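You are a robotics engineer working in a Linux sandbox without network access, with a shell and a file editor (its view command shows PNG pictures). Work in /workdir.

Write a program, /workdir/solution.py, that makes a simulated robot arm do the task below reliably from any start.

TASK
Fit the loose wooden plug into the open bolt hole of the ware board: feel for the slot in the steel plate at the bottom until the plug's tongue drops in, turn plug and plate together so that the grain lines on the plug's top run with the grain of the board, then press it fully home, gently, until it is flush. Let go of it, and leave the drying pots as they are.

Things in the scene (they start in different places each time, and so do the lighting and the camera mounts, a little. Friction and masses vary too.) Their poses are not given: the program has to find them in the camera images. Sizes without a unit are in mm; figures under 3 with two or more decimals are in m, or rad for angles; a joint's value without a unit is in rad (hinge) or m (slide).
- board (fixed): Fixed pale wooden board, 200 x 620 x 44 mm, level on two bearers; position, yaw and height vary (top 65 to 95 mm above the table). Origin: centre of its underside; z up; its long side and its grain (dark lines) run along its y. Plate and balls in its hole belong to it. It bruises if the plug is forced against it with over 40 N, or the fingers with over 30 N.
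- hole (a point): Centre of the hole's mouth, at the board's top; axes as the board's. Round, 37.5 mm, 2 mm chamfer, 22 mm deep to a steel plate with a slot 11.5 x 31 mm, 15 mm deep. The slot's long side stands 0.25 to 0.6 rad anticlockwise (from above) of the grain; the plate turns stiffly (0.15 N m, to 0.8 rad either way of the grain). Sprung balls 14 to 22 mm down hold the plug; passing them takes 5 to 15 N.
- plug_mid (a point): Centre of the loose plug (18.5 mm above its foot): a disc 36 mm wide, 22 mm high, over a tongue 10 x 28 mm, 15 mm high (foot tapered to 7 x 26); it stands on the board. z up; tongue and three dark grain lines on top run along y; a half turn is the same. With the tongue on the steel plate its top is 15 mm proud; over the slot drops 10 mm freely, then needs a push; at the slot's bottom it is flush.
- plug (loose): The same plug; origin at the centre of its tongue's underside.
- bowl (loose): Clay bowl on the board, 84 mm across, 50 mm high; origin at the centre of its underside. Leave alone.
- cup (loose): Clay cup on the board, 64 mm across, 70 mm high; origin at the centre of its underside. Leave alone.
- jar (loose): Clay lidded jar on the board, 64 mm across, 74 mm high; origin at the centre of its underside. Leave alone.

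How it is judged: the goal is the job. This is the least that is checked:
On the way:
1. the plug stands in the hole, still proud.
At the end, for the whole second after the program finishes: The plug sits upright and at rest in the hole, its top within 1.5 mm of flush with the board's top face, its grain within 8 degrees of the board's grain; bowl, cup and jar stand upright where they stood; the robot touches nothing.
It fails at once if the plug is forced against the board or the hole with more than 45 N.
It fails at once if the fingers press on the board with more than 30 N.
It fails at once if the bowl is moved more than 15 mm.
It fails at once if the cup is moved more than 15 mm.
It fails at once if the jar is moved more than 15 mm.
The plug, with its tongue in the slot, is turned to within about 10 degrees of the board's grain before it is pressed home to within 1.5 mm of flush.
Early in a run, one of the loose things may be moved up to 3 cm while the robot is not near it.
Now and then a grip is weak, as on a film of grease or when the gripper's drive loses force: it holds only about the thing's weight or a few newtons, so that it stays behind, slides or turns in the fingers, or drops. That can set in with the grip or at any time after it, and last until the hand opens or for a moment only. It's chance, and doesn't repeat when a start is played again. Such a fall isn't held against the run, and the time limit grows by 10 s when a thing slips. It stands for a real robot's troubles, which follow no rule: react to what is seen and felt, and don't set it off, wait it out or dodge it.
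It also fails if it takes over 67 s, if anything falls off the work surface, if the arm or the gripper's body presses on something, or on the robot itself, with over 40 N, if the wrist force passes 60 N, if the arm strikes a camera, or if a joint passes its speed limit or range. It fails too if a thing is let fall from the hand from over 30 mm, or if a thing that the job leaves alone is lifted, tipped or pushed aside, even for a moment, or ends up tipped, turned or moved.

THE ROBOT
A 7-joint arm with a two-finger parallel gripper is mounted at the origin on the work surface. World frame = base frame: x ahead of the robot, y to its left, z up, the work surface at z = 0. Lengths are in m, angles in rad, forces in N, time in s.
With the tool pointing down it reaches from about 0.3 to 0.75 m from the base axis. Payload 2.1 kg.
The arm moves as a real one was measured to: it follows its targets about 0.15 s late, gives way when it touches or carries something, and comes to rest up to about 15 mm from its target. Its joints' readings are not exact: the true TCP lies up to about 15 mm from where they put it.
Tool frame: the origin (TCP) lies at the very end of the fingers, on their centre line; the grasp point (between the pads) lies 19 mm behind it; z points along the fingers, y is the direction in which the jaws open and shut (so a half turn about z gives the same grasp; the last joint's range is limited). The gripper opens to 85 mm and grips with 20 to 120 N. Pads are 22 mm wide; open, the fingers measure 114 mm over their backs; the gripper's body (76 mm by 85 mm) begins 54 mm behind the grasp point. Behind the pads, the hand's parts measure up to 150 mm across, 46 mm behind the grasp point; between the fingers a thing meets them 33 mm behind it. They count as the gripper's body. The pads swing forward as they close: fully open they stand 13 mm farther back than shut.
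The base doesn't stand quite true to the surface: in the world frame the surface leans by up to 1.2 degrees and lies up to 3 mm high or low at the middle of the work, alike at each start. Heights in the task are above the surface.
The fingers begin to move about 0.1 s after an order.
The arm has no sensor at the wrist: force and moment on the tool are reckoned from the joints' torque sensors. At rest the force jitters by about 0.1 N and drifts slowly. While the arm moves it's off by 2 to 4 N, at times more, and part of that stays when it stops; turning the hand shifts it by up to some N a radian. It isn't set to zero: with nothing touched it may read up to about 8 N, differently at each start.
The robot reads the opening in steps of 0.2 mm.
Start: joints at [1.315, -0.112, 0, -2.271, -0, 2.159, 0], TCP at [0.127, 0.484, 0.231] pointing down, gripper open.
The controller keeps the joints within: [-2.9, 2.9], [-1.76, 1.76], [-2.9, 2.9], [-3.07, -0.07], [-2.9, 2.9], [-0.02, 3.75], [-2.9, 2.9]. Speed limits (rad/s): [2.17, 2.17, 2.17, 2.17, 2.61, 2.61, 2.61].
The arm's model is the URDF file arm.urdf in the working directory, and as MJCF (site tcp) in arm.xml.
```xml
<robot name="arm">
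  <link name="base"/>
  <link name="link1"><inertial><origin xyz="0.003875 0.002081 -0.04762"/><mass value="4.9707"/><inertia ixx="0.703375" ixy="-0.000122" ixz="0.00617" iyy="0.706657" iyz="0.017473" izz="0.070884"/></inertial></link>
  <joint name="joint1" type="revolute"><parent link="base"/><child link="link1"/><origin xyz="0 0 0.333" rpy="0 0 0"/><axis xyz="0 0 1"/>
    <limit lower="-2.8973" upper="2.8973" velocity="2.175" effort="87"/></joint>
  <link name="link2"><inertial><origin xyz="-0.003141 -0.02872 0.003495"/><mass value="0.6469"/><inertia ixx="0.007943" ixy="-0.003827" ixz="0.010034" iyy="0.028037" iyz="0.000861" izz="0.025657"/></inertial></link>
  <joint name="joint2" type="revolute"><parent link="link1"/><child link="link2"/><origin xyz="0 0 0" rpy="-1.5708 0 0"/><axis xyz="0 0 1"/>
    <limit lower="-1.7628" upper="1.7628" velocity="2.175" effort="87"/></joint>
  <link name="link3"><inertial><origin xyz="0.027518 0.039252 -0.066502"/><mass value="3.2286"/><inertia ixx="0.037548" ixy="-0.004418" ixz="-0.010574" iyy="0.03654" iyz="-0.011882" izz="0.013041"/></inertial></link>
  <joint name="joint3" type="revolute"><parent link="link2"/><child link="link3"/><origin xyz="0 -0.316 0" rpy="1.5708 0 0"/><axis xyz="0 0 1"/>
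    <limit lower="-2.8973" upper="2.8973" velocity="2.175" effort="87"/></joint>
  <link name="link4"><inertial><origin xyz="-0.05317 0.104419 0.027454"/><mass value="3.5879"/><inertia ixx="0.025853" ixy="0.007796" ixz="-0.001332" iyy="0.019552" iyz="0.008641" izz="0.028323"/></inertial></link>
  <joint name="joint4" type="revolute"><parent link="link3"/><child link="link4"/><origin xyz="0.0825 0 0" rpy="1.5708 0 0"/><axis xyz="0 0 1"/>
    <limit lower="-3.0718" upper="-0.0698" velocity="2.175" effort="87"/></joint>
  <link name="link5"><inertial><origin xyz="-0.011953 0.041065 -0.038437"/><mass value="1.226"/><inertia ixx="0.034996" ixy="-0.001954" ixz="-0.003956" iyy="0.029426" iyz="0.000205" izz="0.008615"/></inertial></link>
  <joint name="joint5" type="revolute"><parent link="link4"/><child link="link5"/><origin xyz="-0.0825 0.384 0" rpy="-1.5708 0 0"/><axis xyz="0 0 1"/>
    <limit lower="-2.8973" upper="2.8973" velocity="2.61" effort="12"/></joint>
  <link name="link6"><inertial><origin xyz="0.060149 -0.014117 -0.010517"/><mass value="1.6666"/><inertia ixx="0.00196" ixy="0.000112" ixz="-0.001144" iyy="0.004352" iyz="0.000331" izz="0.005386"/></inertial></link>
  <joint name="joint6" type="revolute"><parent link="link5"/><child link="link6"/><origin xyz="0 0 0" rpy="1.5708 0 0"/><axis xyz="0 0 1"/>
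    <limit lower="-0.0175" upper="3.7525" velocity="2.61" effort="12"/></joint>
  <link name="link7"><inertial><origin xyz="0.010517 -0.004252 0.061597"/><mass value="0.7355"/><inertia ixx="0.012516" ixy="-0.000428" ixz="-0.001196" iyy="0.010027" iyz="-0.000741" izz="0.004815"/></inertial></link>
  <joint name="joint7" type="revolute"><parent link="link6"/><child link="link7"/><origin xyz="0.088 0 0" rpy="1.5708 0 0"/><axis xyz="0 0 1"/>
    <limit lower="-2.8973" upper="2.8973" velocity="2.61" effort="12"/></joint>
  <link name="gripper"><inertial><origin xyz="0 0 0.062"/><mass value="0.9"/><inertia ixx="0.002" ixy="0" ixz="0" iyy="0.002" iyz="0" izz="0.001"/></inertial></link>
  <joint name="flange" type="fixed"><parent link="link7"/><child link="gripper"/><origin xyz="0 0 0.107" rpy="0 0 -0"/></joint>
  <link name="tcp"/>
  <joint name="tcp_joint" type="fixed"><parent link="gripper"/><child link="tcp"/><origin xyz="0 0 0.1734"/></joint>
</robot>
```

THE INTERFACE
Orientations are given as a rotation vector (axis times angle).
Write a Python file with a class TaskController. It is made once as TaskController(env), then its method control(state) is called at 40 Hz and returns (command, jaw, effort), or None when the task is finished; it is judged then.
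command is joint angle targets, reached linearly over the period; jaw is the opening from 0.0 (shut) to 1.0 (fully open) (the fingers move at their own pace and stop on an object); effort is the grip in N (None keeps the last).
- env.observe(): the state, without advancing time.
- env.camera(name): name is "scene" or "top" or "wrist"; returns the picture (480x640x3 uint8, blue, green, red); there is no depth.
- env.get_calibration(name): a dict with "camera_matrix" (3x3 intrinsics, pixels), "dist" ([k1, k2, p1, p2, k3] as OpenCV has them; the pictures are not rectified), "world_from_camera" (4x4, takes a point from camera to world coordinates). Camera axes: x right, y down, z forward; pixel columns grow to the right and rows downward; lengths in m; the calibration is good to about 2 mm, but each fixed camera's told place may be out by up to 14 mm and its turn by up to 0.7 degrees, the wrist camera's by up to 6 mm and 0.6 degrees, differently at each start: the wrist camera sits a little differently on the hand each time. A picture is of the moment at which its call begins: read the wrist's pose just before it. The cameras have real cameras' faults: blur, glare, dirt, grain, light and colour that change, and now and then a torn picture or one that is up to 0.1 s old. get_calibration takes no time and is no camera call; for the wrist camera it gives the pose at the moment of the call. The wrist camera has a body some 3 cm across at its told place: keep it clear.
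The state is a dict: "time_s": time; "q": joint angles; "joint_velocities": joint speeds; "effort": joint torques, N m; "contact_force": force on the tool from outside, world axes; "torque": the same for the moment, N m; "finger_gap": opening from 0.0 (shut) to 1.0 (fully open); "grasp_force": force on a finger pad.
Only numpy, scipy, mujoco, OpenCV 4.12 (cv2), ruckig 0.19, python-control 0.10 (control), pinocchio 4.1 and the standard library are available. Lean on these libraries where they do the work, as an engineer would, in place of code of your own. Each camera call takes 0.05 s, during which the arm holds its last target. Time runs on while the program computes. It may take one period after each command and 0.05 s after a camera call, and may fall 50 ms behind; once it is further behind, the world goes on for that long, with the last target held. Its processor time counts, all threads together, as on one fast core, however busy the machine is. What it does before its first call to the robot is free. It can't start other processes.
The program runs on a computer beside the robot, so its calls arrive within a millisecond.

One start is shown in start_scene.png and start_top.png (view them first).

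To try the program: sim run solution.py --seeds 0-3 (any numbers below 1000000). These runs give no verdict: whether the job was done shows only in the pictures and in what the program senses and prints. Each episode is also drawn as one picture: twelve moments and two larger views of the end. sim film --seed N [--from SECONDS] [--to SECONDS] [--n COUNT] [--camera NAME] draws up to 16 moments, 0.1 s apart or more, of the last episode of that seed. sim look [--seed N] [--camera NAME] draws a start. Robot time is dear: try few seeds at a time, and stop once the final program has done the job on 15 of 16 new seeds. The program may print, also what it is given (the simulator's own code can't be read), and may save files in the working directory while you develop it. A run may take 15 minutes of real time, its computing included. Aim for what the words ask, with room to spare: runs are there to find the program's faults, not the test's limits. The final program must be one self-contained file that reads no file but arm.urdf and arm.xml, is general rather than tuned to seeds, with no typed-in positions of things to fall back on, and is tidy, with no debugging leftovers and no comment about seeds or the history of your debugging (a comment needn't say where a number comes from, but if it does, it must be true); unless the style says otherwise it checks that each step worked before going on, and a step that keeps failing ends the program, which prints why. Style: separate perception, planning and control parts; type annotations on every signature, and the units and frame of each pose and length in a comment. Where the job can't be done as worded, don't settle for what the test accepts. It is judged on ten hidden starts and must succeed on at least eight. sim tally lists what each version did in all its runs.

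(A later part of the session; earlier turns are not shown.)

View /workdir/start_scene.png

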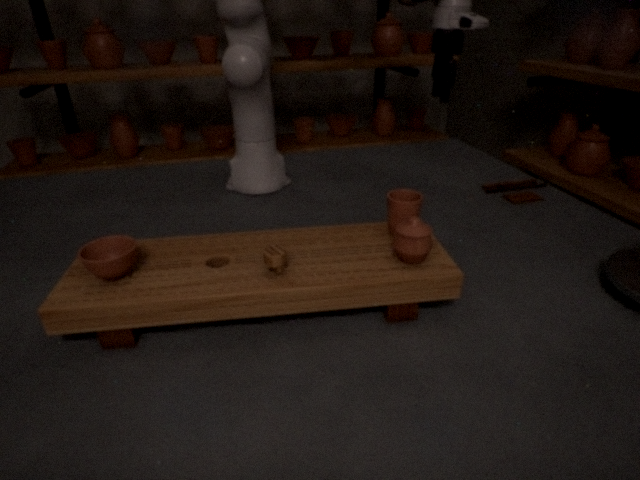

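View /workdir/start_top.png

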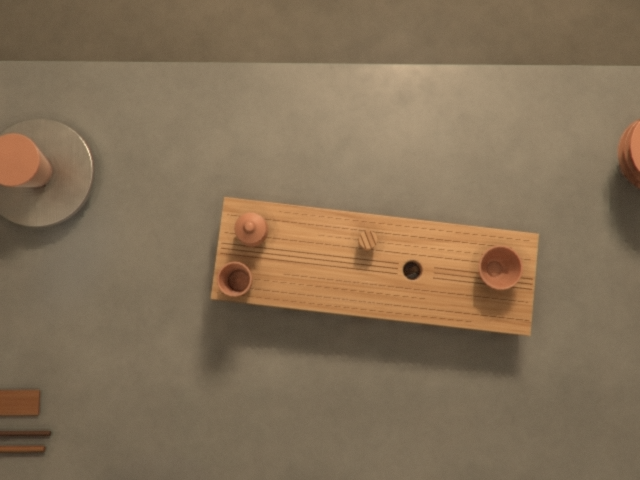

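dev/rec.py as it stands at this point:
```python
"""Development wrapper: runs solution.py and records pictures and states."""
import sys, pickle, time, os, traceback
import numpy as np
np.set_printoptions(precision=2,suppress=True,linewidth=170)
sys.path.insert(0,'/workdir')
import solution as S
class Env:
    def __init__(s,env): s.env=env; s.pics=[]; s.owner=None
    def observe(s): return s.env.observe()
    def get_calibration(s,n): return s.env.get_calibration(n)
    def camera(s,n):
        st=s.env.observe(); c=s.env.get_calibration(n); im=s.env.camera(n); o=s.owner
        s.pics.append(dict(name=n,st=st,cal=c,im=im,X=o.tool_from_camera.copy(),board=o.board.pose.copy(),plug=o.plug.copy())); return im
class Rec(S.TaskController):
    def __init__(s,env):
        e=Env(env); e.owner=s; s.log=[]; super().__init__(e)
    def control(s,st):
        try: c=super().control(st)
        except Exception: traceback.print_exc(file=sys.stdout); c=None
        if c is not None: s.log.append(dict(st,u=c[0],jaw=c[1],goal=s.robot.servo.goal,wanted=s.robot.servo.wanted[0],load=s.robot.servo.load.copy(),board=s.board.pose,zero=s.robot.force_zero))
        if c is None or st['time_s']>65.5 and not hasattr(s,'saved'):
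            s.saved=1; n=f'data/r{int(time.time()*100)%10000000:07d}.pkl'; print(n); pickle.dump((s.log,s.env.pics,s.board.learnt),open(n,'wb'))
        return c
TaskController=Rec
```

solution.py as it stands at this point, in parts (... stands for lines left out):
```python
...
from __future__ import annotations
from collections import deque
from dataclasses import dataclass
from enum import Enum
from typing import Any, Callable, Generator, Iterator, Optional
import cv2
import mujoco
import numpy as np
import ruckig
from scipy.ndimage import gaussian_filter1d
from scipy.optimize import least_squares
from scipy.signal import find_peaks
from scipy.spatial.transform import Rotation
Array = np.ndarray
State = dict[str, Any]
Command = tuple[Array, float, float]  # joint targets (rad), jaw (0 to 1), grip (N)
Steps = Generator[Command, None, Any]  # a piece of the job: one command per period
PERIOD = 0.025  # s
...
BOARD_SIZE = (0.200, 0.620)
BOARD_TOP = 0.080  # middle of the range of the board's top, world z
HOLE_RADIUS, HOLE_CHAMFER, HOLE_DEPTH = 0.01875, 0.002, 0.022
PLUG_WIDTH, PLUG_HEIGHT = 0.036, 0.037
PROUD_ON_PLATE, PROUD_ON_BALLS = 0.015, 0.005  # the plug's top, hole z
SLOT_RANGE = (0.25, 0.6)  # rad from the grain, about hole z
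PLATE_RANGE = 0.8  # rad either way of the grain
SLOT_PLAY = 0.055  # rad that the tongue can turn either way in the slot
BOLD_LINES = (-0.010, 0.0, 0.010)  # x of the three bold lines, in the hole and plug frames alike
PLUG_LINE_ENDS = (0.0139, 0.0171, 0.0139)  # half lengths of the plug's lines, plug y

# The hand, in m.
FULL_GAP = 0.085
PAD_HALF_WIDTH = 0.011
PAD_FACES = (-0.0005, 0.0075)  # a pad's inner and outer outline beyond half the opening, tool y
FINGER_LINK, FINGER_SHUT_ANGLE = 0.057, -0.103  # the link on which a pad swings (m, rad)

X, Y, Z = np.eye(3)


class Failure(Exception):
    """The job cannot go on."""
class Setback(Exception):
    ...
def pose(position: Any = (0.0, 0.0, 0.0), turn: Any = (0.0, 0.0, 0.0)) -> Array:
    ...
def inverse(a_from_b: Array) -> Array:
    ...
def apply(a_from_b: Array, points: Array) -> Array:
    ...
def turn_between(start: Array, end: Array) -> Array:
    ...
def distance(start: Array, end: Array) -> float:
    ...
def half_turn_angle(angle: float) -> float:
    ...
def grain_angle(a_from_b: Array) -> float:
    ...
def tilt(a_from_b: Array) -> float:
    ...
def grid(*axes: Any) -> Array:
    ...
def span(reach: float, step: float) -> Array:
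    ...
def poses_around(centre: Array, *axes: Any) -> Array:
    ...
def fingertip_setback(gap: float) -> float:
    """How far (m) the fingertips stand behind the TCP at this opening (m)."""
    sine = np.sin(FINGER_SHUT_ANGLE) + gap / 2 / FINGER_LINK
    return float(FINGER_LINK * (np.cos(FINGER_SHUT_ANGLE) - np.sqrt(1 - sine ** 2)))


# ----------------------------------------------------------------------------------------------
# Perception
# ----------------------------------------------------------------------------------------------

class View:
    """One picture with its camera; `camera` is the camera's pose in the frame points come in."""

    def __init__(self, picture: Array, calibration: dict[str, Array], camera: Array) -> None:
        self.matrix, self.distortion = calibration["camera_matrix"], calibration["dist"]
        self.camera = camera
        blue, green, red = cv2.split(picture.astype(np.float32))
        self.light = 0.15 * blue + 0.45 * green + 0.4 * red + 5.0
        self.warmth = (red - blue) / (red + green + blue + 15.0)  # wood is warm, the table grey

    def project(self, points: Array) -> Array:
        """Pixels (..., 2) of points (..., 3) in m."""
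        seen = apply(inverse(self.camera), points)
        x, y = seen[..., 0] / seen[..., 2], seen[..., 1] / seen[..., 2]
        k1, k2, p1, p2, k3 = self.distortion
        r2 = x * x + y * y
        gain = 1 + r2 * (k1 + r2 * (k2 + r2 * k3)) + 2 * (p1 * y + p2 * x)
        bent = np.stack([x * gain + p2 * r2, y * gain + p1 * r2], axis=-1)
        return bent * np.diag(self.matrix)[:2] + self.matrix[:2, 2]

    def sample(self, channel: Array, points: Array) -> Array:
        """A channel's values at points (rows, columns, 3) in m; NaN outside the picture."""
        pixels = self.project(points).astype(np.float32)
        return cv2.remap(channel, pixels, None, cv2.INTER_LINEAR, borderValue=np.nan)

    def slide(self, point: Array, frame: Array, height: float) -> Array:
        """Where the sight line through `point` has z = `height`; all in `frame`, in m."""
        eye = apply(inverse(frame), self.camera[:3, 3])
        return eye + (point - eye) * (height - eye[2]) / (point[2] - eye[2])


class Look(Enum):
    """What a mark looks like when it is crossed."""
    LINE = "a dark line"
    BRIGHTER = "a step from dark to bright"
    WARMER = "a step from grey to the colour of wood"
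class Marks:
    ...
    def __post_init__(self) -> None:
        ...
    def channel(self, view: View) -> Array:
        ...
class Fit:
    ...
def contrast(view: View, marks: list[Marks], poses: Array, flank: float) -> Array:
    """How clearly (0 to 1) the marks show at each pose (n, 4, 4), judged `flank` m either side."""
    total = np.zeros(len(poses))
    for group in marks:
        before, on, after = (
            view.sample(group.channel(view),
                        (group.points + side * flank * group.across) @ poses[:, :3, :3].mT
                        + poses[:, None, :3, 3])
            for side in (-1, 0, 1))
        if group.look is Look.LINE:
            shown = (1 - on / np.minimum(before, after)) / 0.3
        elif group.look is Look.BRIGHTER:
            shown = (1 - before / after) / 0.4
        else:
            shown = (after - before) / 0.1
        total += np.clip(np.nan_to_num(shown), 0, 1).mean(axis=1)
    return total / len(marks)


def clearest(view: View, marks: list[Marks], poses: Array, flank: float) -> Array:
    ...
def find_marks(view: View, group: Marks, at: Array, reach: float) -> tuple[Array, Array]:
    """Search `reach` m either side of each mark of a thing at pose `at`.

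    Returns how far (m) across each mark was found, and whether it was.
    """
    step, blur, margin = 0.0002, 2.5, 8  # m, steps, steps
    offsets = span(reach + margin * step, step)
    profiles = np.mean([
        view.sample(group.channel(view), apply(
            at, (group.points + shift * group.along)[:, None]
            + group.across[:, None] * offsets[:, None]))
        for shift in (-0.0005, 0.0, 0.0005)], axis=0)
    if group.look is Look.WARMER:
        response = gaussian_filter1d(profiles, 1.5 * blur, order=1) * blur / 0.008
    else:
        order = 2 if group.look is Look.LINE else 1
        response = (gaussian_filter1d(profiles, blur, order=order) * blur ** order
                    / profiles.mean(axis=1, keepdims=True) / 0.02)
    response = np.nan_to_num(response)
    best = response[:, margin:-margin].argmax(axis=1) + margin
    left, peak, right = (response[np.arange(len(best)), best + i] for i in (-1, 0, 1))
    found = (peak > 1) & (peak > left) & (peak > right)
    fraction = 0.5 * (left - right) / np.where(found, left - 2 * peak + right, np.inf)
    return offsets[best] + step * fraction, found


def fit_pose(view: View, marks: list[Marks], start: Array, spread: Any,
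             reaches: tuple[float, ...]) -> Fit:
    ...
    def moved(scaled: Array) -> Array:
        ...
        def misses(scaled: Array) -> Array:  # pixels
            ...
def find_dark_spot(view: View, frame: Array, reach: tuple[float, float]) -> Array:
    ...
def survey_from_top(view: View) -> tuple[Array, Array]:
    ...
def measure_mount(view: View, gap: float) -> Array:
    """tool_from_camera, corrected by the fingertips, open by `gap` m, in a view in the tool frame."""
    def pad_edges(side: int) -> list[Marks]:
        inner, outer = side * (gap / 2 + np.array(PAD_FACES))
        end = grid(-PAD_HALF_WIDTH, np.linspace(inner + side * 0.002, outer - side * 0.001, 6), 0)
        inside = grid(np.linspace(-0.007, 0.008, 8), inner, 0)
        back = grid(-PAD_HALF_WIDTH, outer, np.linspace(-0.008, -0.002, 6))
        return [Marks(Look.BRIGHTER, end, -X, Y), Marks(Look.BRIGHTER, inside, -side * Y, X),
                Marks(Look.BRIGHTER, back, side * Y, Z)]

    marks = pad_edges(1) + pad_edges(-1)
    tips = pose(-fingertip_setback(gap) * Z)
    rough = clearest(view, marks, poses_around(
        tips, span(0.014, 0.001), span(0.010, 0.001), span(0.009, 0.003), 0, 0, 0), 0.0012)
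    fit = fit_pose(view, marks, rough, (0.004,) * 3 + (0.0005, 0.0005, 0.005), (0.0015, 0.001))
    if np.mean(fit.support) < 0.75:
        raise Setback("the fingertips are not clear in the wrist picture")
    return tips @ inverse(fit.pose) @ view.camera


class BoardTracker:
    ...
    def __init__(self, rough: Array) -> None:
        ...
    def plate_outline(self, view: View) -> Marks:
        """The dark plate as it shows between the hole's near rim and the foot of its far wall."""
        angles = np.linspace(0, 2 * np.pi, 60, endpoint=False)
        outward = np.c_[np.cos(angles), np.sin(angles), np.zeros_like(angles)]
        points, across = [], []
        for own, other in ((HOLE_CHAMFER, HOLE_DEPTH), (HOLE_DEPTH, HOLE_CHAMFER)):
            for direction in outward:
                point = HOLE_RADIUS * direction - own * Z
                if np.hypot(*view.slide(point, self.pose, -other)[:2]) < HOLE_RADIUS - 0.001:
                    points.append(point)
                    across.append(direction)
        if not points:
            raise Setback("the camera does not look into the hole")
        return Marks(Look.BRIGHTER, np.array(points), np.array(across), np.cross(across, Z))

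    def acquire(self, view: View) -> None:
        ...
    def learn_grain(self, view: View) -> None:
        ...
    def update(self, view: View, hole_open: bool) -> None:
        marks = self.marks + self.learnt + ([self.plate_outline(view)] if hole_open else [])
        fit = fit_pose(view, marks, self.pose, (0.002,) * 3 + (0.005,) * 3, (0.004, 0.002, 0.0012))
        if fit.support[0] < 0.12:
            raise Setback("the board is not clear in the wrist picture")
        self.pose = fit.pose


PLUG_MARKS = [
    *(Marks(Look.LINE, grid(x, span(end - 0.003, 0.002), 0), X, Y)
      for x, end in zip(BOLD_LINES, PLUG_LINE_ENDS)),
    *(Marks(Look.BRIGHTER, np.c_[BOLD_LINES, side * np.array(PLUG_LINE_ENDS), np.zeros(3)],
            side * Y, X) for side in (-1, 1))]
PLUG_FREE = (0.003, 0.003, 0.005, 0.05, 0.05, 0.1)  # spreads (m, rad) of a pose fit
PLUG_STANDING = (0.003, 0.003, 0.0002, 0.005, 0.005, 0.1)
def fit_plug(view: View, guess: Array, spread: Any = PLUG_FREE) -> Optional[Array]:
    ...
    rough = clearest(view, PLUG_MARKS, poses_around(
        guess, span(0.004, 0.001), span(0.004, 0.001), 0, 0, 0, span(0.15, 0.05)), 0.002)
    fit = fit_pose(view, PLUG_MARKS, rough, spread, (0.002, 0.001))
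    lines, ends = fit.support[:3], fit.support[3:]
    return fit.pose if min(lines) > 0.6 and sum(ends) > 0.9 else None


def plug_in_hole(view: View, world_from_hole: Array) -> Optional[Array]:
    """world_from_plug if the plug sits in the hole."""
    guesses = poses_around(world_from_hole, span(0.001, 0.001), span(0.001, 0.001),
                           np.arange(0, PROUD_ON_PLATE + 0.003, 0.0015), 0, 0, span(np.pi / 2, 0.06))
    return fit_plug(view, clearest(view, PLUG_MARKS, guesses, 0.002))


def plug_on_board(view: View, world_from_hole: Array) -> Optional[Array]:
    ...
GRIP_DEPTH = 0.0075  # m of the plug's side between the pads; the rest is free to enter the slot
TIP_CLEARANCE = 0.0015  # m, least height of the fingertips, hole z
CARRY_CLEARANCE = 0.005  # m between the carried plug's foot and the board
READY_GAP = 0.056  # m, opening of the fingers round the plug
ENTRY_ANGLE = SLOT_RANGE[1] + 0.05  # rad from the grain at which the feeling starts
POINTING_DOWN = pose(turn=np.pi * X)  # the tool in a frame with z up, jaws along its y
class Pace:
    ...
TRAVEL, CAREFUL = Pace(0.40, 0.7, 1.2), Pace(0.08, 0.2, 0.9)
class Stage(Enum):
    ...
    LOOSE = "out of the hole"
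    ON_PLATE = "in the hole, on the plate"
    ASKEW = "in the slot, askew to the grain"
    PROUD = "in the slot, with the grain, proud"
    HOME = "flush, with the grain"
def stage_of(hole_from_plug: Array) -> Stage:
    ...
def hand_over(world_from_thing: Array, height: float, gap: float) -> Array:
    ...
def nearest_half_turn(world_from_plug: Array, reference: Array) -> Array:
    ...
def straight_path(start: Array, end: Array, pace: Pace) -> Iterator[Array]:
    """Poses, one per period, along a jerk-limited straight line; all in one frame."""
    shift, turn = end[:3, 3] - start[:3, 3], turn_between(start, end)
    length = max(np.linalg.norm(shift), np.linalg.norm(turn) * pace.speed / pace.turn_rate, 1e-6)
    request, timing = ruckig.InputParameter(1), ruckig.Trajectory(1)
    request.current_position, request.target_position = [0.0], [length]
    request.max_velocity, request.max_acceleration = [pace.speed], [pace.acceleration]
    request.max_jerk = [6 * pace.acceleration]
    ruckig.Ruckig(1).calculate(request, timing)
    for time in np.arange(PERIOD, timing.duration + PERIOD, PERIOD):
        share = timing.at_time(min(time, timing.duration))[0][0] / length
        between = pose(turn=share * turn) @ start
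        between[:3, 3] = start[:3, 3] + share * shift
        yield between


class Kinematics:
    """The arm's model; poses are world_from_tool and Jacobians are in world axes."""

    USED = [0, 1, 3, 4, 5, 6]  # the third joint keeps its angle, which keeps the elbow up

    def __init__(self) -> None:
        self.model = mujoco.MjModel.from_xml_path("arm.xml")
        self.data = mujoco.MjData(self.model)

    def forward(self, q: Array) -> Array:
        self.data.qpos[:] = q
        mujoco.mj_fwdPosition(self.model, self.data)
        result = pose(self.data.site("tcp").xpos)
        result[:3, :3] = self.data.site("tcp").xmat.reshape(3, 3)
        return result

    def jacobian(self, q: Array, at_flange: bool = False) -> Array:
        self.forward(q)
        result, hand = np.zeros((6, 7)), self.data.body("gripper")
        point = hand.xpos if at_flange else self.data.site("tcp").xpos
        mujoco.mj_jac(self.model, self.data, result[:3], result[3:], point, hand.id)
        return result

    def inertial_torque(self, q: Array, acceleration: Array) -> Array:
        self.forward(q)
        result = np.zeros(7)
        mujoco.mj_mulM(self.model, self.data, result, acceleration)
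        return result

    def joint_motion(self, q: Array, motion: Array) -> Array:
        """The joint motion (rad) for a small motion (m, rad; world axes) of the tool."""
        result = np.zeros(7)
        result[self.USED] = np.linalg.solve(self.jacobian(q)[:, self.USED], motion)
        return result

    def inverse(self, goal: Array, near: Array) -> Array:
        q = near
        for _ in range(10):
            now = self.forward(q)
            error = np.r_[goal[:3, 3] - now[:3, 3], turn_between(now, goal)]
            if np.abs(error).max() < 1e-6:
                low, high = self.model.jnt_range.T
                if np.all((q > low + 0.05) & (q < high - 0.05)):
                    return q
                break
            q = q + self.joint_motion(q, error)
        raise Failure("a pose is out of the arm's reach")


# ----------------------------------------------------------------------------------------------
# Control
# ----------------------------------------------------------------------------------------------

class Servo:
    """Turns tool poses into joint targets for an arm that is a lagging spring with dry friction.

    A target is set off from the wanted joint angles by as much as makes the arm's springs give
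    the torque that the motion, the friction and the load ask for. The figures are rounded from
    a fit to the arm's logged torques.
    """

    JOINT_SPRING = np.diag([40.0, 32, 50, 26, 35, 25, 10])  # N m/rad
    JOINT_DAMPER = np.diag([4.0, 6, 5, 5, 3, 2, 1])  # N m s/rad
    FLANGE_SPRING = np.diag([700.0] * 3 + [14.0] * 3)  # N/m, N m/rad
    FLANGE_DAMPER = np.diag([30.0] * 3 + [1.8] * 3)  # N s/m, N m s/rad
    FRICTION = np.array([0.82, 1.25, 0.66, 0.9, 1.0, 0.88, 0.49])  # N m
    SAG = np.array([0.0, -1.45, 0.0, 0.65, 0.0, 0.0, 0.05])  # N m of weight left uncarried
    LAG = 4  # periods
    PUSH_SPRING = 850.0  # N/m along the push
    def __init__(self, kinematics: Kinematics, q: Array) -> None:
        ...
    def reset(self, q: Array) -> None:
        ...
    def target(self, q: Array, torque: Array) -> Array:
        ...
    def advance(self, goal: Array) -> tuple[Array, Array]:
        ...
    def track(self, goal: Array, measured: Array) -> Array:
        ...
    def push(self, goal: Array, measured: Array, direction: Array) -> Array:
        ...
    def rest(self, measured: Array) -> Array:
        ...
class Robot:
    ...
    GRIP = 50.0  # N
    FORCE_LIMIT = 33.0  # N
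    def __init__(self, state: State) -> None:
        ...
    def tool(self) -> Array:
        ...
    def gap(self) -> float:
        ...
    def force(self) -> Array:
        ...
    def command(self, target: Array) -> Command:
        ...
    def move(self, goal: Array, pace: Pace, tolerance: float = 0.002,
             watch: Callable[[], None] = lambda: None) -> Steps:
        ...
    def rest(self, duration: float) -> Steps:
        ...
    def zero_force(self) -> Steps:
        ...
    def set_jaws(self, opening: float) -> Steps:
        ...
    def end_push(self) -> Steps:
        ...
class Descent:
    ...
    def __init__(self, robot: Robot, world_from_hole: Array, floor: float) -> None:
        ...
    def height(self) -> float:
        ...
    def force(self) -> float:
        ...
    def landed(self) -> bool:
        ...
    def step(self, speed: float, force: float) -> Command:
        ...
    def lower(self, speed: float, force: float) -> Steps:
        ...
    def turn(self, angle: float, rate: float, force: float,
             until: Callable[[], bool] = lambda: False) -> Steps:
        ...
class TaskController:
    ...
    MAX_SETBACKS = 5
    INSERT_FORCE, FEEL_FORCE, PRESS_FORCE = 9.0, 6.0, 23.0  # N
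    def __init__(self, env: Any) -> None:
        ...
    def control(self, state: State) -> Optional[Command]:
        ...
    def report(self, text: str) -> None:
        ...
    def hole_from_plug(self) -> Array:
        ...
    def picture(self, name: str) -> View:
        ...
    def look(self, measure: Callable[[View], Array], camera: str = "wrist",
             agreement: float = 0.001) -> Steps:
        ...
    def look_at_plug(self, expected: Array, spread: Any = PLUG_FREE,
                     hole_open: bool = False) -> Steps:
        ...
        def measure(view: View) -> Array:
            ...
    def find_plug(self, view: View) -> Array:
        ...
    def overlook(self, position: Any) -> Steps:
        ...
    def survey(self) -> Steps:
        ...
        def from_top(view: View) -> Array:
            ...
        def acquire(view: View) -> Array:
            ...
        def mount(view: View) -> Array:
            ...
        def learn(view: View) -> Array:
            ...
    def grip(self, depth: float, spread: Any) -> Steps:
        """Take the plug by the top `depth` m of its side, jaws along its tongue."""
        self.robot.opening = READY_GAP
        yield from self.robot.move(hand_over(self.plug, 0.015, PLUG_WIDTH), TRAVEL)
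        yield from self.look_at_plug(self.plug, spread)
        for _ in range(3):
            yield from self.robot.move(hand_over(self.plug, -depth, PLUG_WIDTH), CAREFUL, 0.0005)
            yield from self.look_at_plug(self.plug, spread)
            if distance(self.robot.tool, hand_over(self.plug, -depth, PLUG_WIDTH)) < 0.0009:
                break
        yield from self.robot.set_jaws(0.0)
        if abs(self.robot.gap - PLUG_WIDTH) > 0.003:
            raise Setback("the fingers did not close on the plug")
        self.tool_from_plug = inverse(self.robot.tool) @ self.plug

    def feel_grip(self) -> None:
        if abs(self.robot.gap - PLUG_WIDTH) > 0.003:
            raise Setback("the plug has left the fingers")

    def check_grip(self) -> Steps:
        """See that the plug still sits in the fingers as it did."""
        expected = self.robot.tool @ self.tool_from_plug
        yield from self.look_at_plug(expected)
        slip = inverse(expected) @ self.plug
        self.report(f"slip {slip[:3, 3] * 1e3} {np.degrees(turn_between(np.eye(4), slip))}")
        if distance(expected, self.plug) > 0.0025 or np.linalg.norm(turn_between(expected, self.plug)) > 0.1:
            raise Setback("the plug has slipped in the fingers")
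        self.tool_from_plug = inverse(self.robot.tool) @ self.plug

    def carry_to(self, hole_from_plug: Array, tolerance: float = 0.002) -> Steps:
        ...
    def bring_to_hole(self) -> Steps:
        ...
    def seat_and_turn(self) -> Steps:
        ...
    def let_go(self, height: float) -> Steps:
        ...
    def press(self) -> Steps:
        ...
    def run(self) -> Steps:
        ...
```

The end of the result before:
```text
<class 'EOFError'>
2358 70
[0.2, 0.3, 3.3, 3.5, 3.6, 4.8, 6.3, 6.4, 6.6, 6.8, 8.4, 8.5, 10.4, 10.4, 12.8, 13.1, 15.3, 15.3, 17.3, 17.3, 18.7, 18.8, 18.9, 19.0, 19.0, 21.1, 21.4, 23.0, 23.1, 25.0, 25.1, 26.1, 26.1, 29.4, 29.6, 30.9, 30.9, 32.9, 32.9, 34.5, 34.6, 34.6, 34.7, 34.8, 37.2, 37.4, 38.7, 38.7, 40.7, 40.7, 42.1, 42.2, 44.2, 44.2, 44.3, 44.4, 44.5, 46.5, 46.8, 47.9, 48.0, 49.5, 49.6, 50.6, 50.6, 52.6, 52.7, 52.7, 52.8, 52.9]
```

```bash
cd /workdir; cat > dev/plug.py <<'E'
import sys,pickle,time; sys.path.insert(0,'.');sys.path.insert(0,'dev')
import solution as S
from solution import *
from load import load
np.set_printoptions(precision=2,suppress=True,linewidth=170)
K=Kinematics();orig=S.fit_pose;Z_=[]
log,pics,learnt=load(sys.argv[1])
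def fp(view,marks,start,*a):
    f=orig(view,marks,start,*a);T=inverse(tool)@f.pose@POINTING_DOWN;print(i,round(p['st']['time_s'],1),np.array(f.support),T[:3,3]*1e3,np.degrees(turn_between(np.eye(4),T)))
    o=view.project(f.pose[:3,3]).astype(int)-80;o=np.clip(o,0,(480,320))
    big=cv2.resize(p['im'][o[1]:o[1]+160,o[0]:o[0]+160],None,fx=3,fy=3,interpolation=cv2.INTER_CUBIC)
    for g in marks:
        for q in view.project(apply(f.pose,g.points)): cv2.circle(big,tuple(((q-o)*3+1).astype(int)),1,(0,255,0),-1)
    Z_.append(big);return f
S.fit_pose=fp
for i in eval(sys.argv[2]):
    p=pics[i];tool=K.forward(p['st']['q']);v=View(p['im'],p['cal'],tool@p['X'])
    g=tool@pose((0,0,-.0085))@POINTING_DOWN if p['st']['finger_gap']<.5 and p['st']['finger_gap']>.3 else p['plug']
    fit_plug(v,g)
while len(Z_)%4:Z_.append(Z_[0]*0)
cv2.imwrite('m.png',np.vstack([np.hstack(Z_[k:k+4]) for k in range(0,len(Z_),4)]))
E
cat > dev/load.py <<'E'
import pickle,cv2
def load(f):
    log,pics,l=pickle.load(open(f,'rb'))
    for p in pics:
        if p['im'].ndim==1: p['im']=cv2.imdecode(p['im'],1)
    return log,pics,l
E
cat > dev/pl.py <<'E'
import sys; sys.path.insert(0,'.');sys.path.insert(0,'dev')
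from solution import *
from load import load
import matplotlib; matplotlib.use('Agg'); import matplotlib.pyplot as plt
log,pics,_=load(sys.argv[1]);K=Kinematics();a,b=map(float,sys.argv[2:4]);log=[l for l in log if a<=l['time_s']<=b]
g=lambda k:np.array([l[k] for l in log]);t=g('time_s');T=[K.forward(q) for q in g('q')];W=[K.forward(q) for q in g('wanted')]
H=np.array([inverse(B)@x for B,x in zip(g('board'),T)]);G=np.array([inverse(B)@x for B,x in zip(g('board'),g('goal'))])
fig,ax=plt.subplots(7,1,figsize=(20,17),sharex=True)
ax[0].plot(t,[(x-w)[:3,3]*1e3 for x,w in zip(T,W)]);ax[0].set_ylim(-3,3);ax[0].set_ylabel('err mm')
ax[1].plot(t,[np.degrees(turn_between(w,x)) for x,w in zip(T,W)]);ax[1].set_ylim(-1.5,1.5)
ax[2].plot(t,H[:,2,3]*1e3,t,G[:,2,3]*1e3);ax[2].set_ylim(-10,50);ax[2].set_ylabel('z')
ax[3].plot(t,g('contact_force')-g('zero'));ax[3].set_ylabel('F')
ax[4].plot(t,g('finger_gap')*85,t,g('grasp_force'));ax[4].set_ylabel('gap,grip')
ax[5].plot(t,[grain_angle(h) for h in H],t,g('torque')[:,2]);ax[5].set_ylabel('yaw,Tz')
ax[6].plot(t,g('load')-Servo.SAG);ax[6].legend(range(1,8))
for x in ax:
    x.grid()
    for p in pics:
        if a<=p['st']['time_s']<=b:x.axvline(p['st']['time_s'],c='k',lw=.3)
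plt.tight_layout();plt.savefig('m0.png',dpi=90)
E
python - <<'E'
s=open('dev/rec.py').read()
s=s.replace("pickle.dump((s.log,s.env.pics,s.board.learnt)","pickle.dump((s.log,[dict(p,im=S.cv2.imencode('.jpg',p['im'],[1,99,7,0x111111])[1].ravel()) for p in s.env.pics],s.board.learnt)")
open('dev/rec.py','w').write(s)
E
python dev/plug.py data/a.pkl 16,18,20,21,29,31,39,40,50,52,53,65; python dev/pl.py data/a.pkl 0 30
```

View /workdir/m.png

View /workdir/m0.png

```text
16 15.3 [1.   1.   1.   0.33 1.  ] [ 1.55 -0.04 12.96] [ 1.28  0.12 -0.42]
18 17.3 [1.   1.   1.   0.67 1.  ] [ -1.62   0.32 -10.16] [ 0.88 -0.41 -0.11]
20 18.7 [1.   1.   1.   0.33 0.33] [-0.62 -0.51 -8.1 ] [ 0.1   1.05 -0.05]
21 18.8 [0.91 1.   1.   0.33 0.33] [-1.12 -0.45 -8.69] [0.61 0.49 0.53]
29 25.0 [1.   0.93 1.   0.33 1.  ] [ 0.16 -1.38 -7.65] [ 1.84 -0.5  -1.54]
31 26.1 [1.   1.   1.   0.33 1.  ] [ 0.08  0.   -9.05] [ 1.78 -0.83 -0.55]
39 34.5 [1.   0.8  1.   0.33 0.  ] [-0.54  0.6  -8.08] [ 0.41 -0.22 -0.94]
40 34.6 [1.   0.93 1.   0.33 0.33] [-0.6  -0.46 -8.2 ] [ 0.41  0.38 -0.61]
50 42.1 [1.   1.   1.   0.33 1.  ] [ 0.18 -0.23 -8.21] [ 1.48  0.21 -1.04]
52 44.2 [1.   0.93 1.   0.33 0.33] [-0.62  0.38 -9.19] [ 0.02 -0.2  -0.25]
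53 44.2 [1.   0.93 1.   0.33 0.33] [-0.71  0.36 -9.37] [ 0.13  0.13 -0.45]
65 52.6 [1.   1.   1.   0.33 0.33] [-0.31  0.16 -8.63] [0.8  0.23 0.23]
```

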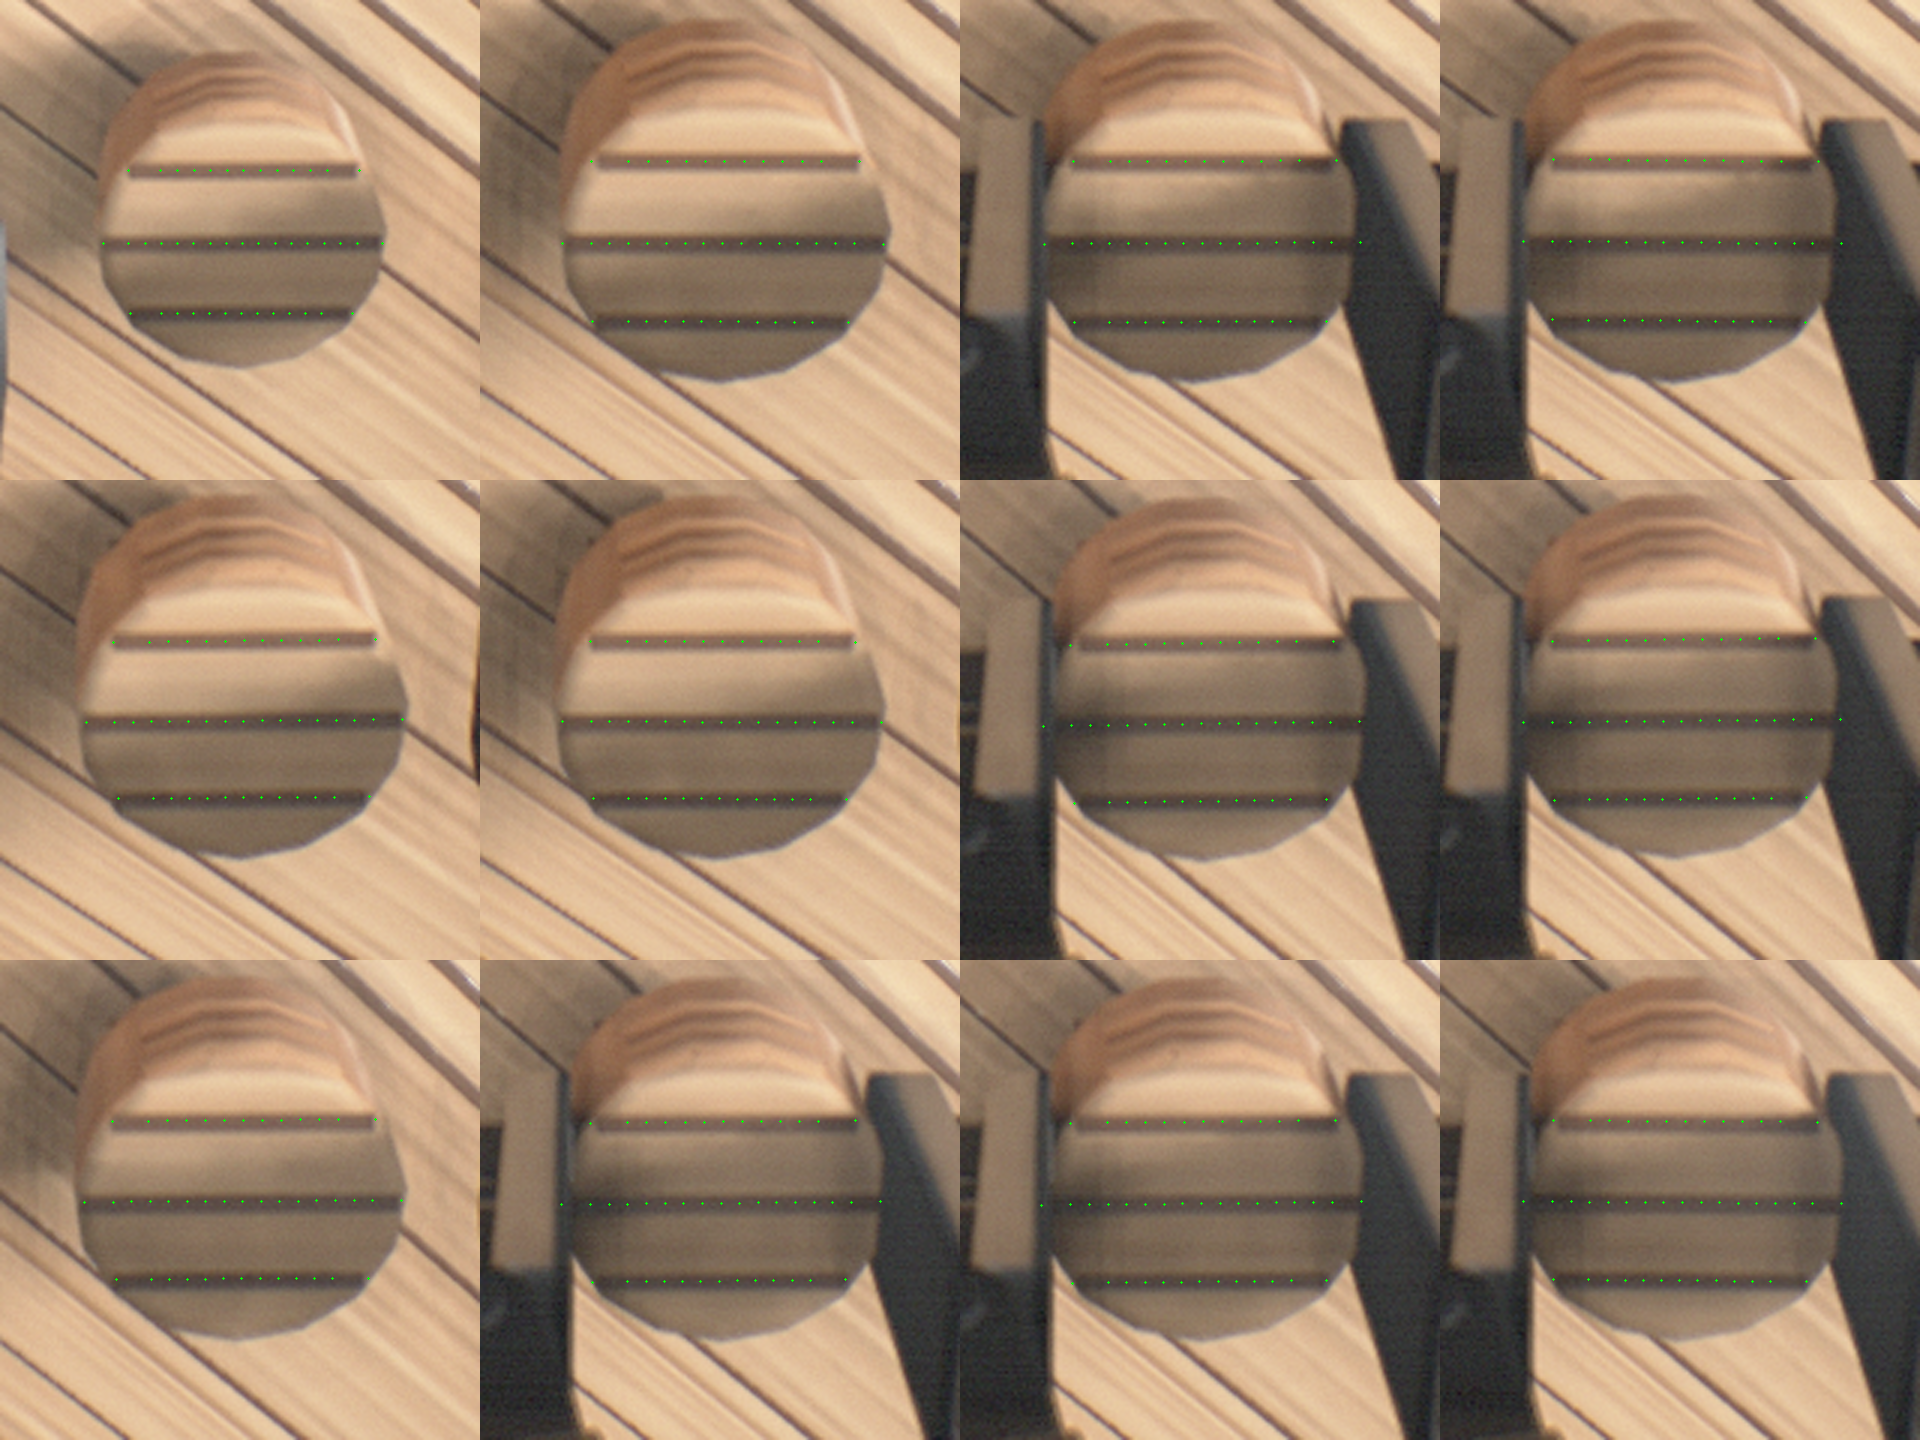

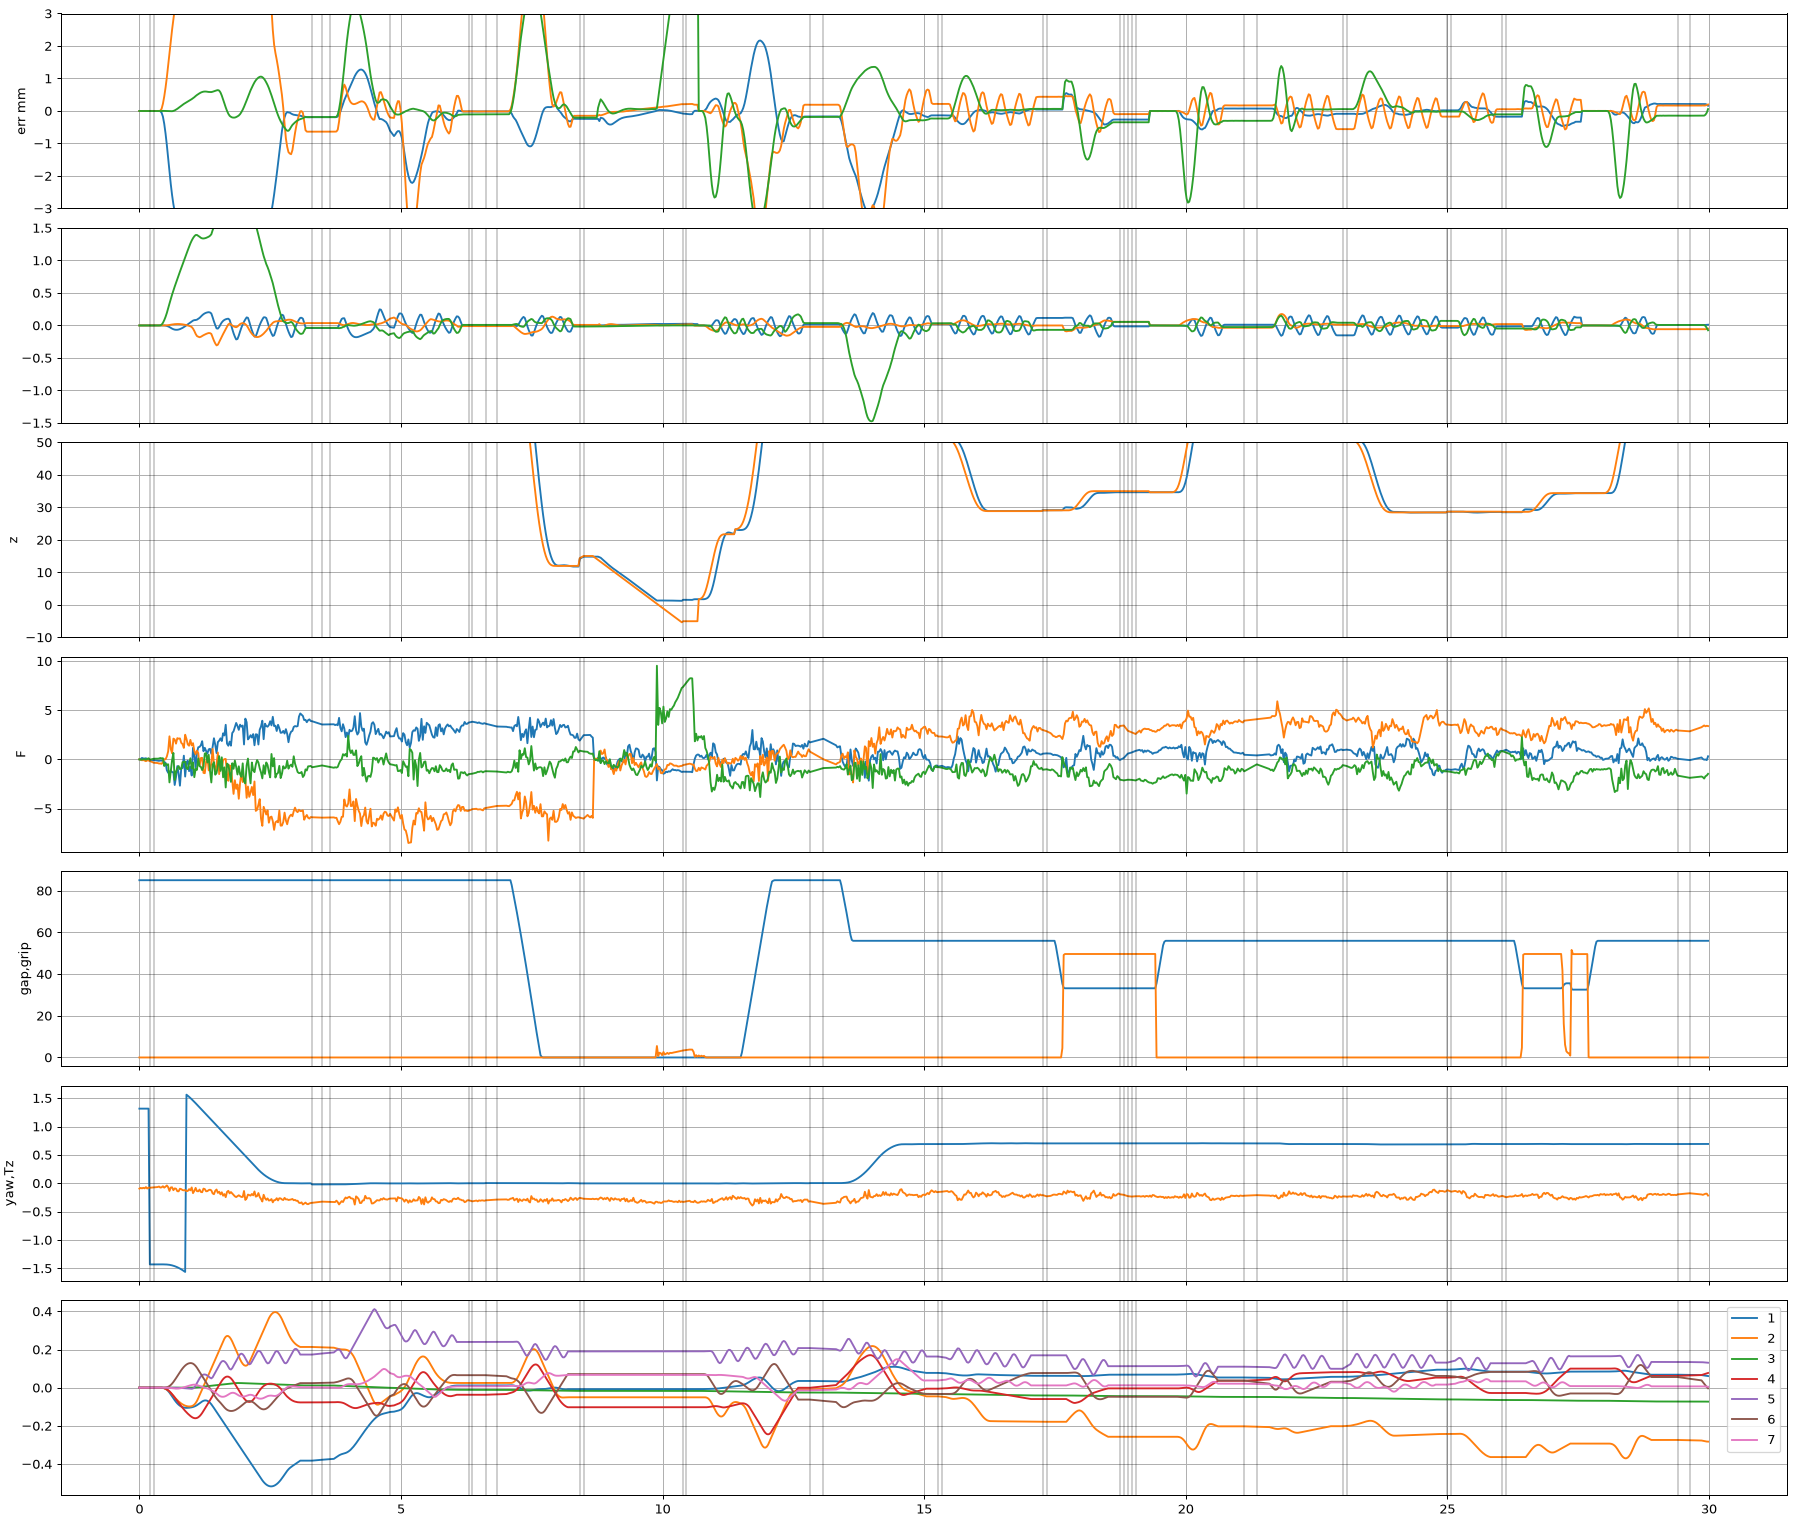

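```bash
cd /workdir; cat > dev/fr.py <<'E'
import sys; sys.path.insert(0,'.');sys.path.insert(0,'dev')
from solution import *
from load import load
np.set_printoptions(precision=2,suppress=True,linewidth=170)
K=Kinematics()
for f in sys.argv[1:]:
    log,pics,_=load(f);g=lambda k:np.array([l[k] for l in log]);t=g('time_s');q=g('q');v=g('joint_velocities');u=g('u')
    ud=np.array([np.interp(t-.107,t,u[:,j]) for j in range(7)]).T;acc=np.gradient(v,t,axis=0);N=[]
    for a,b,c,e in zip(q,v,acc,ud-q):
        J=K.jacobian(a,True);N.append((Servo.JOINT_SPRING+J.T@Servo.FLANGE_SPRING@J)@e-(Servo.JOINT_DAMPER+J.T@Servo.FLANGE_DAMPER@J)@b-K.inertial_torque(a,c))
    N=np.array(N);ok=(abs(v).max(1)<.25)&(t>3)
    p=np.array([np.median(N[ok&(v[:,j]>.005),j]) for j in range(7)]);m=np.array([np.median(N[ok&(v[:,j]<-.005),j]) for j in range(7)])
    print('fric',(p-m)/2,'bias',(p+m)/2,'load',log[-1]['load'])
E
python dev/fr.py data/a.pkl 2>&1 | tail -1
python - <<'E'
s=open('solution.py').read()
def rep(a,b):
    global s
    assert s.count(a)==1,a
    s=s.replace(a,b)
rep('''FINGER_LINK, F''','''PAD_END = -0.0014  # where a pad's outline ends, from where it touches, tool z
FINGER_LINK, F''')
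rep("tips = pose(-fingertip_setback(gap) * Z)","tips = pose((PAD_END - fingertip_setback(gap)) * Z)")
rep('''    WARMER = "a step''','''    EDGE = "a step either way"
    WARMER = "a step''')
rep('''        else:
            shown = (after - before) / 0.1''','''        elif group.look is Look.EDGE:
            shown = np.abs(np.log(before / after)) / 0.4
        else:
            shown = (after - before) / 0.1''')
rep('''    response = np.nan_to_num(response)
''','''    response = np.nan_to_num(np.abs(response) if group.look is Look.EDGE else response)
''')
a=s.index('PLUG_MARKS = [');b=s.index('def plug_in_hole')
s=s[:a]+'''def ring(angles: Array) -> Array:
    """Unit vectors (n, 3) at these angles (rad) from x about z."""
    return np.c_[np.cos(angles), np.sin(angles), np.zeros_like(angles)]


PLUG_LINES = [Marks(Look.LINE, grid(x, span(end - 0.003, 0.002), 0), X, Y)
              for x, end in zip(BOLD_LINES, PLUG_LINE_ENDS)]
PLUG_ENDS = [Marks(Look.BRIGHTER, np.c_[BOLD_LINES, side * np.array(PLUG_LINE_ENDS), np.zeros(3)],
                   side * Y, X) for side in (-1, 1)]
RIM = ring(np.radians(grid((0, 180), (35, 42, 68, 74, 80, 100, 106, 112, 138, 145)).sum(-1).ravel()))
PLUG_MARKS = PLUG_LINES + PLUG_ENDS + [Marks(Look.EDGE, RIM * 0.0178, RIM, np.cross(RIM, Z), 0.5)]
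# How far the plug may be from a guess of its pose: along (m) and about (rad) its x, y and z.
PLUG_FREE = (0.003, 0.003, 0.005, 0.03, 0.03, 0.1)
PLUG_STANDING = (0.003, 0.003, 0.0001, 0.002, 0.002, 0.1)
PLUG_HELD = (0.001, 0.0001, 0.001, 0.002, 0.01, 0.1)


def fit_plug(view: View, guess: Array, spread: Any = PLUG_FREE) -> Optional[Array]:
    """world_from_plug near a guess of it, or None if the plug's top is not there."""
    held = spread == PLUG_HELD  # the pads centre it, and hide its rim and the ends of its lines
    marks = PLUG_LINES if held else PLUG_MARKS
    rough = clearest(view, marks, poses_around(
        guess, span(0.004, 0.001), 0 if held else span(0.004, 0.001), 0, 0, 0, span(0.15, 0.05)),
        0.002)
    fit = fit_pose(view, marks, rough, spread, (0.002, 0.001))
    return fit.pose if min(fit.support[:len(PLUG_LINES)]) > 0.6 else None


'''+s[b:]
rep('''        angles = np.linspace(0, 2 * np.pi, 60, endpoint=False)
        outward = np.c_[np.cos(angles), np.sin(angles), np.zeros_like(angles)]
''','''        outward = ring(np.linspace(0, 2 * np.pi, 60, endpoint=False))
''')
rep('''        if abs(self.robot.gap - PLUG_WIDTH) > 0.003:
            raise Setback("the fingers did not close on the plug")
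        self.tool_from_plug = inverse(self.robot.tool) @ self.plug
''','''        self.feel_grip()
        self.tool_from_plug = inverse(self.robot.tool) @ self.plug
        self.tool_from_plug[1, 3] = 0.0
''')
rep('''        if abs(self.robot.gap - PLUG_WIDTH) > 0.003:
            raise Setback("the plug has left the fingers")
''','''        if abs(self.robot.gap - PLUG_WIDTH) > 0.006:
            raise Setback("the plug is not between the fingers")
''')
rep("yield from self.look_at_plug(expected)","yield from self.look_at_plug(expected, PLUG_HELD)")
rep("distance(expected, self.plug) > 0.0025","distance(expected, self.plug) > 0.0015")
rep("0.66, 0.9, 1.0, 0.88","0.66, 0.9, 0.85, 0.88")
open('solution.py','w').write(s)
s=open('dev/plug.py').read()
s=s.replace("    fit_plug(v,g)","    fit_plug(v,g,PLUG_HELD if .3<p['st']['finger_gap']<.5 else eval(sys.argv[3]))")
open('dev/plug.py','w').write(s)
E
python dev/plug.py data/a.pkl 16,17,18,19,20,21,27,28,29,30,31,32,39,40,50,51,52,53,65,66 PLUG_STANDING
```

```text
fric [0.72 1.33  nan 0.86 0.78 0.88 0.47] bias [ 0.11 -1.75   nan  0.75  0.13  0.04  0.07] load [ 0.05 -1.71 -0.18  0.82 -0.07  0.12  0.07]
16 15.3 [1.   1.   1.   0.67 0.67 0.8 ] [ 2.03  0.07 13.76] [-0.02  0.02  0.19]
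17 15.3 [1.   1.   1.   0.33 1.   0.8 ] [ 1.89 -0.05 13.76] [-0.03  0.02 -0.66]
18 17.3 [1.   1.   1.   0.33 1.   0.6 ] [-0.54 -0.21 -8.44] [-0.11 -0.03  0.29]
19 17.3 [1.   0.93 1.   0.33 1.   0.6 ] [-0.45 -0.17 -8.44] [-0.11 -0.02  0.69]
20 18.7 [1.   0.93 1.  ] [-1.04 -0.   -8.71] [ 0.    0.17 -0.12]
21 18.8 [1. 1. 1.] [-0.97  0.   -8.53] [0.   0.04 1.07]
27 23.0 [1.   1.   1.   1.   0.67 0.8 ] [ 0.19 -0.92 14.05] [0.14 0.06 0.28]
28 23.1 [1.   1.   1.   1.   0.33 0.8 ] [ 0.15 -0.88 14.05] [0.14 0.05 0.44]
29 25.0 [1.   1.   1.   0.33 0.33 0.8 ] [-0.52 -1.08 -8.52] [ 0.03 -0.01 -0.16]
30 25.1 [0.91 1.   1.   0.33 0.33 0.8 ] [-0.59 -1.09 -8.52] [ 0.04 -0.   -0.36]
31 26.1 [1.   1.   1.   0.33 0.33 0.9 ] [ 0.33  0.13 -8.6 ] [0.01 0.01 0.62]
32 26.1 [1.   1.   1.   0.33 0.33 0.85] [ 0.32  0.14 -8.6 ] [0.01 0.02 0.28]
39 34.5 [1.   0.87 1.  ] [-0.77 -0.   -8.41] [ 0.   -0.09 -0.77]
40 34.6 [1.   0.93 1.  ] [-0.87 -0.   -8.64] [ 0.    0.05 -0.39]
50 42.1 [1.   1.   1.   0.33 1.   0.8 ] [-0.04 -0.06 -8.54] [ 0.03  0.01 -0.12]
51 42.2 [1.   0.93 1.   0.33 1.   0.8 ] [-0.02 -0.03 -8.54] [ 0.03  0.   -0.07]
52 44.2 [1.   0.93 1.  ] [-0.14  0.   -8.48] [ 0.    0.08 -0.45]
53 44.2 [1.   0.87 1.  ] [-0.29  0.   -8.75] [-0.    0.26 -0.53]
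65 52.6 [1.   0.93 1.  ] [-0.16 -0.   -8.41] [0.   0.05 0.63]
66 52.7 [1.   0.93 1.  ] [-0.22 -0.   -8.56] [0.   0.13 1.71]
```

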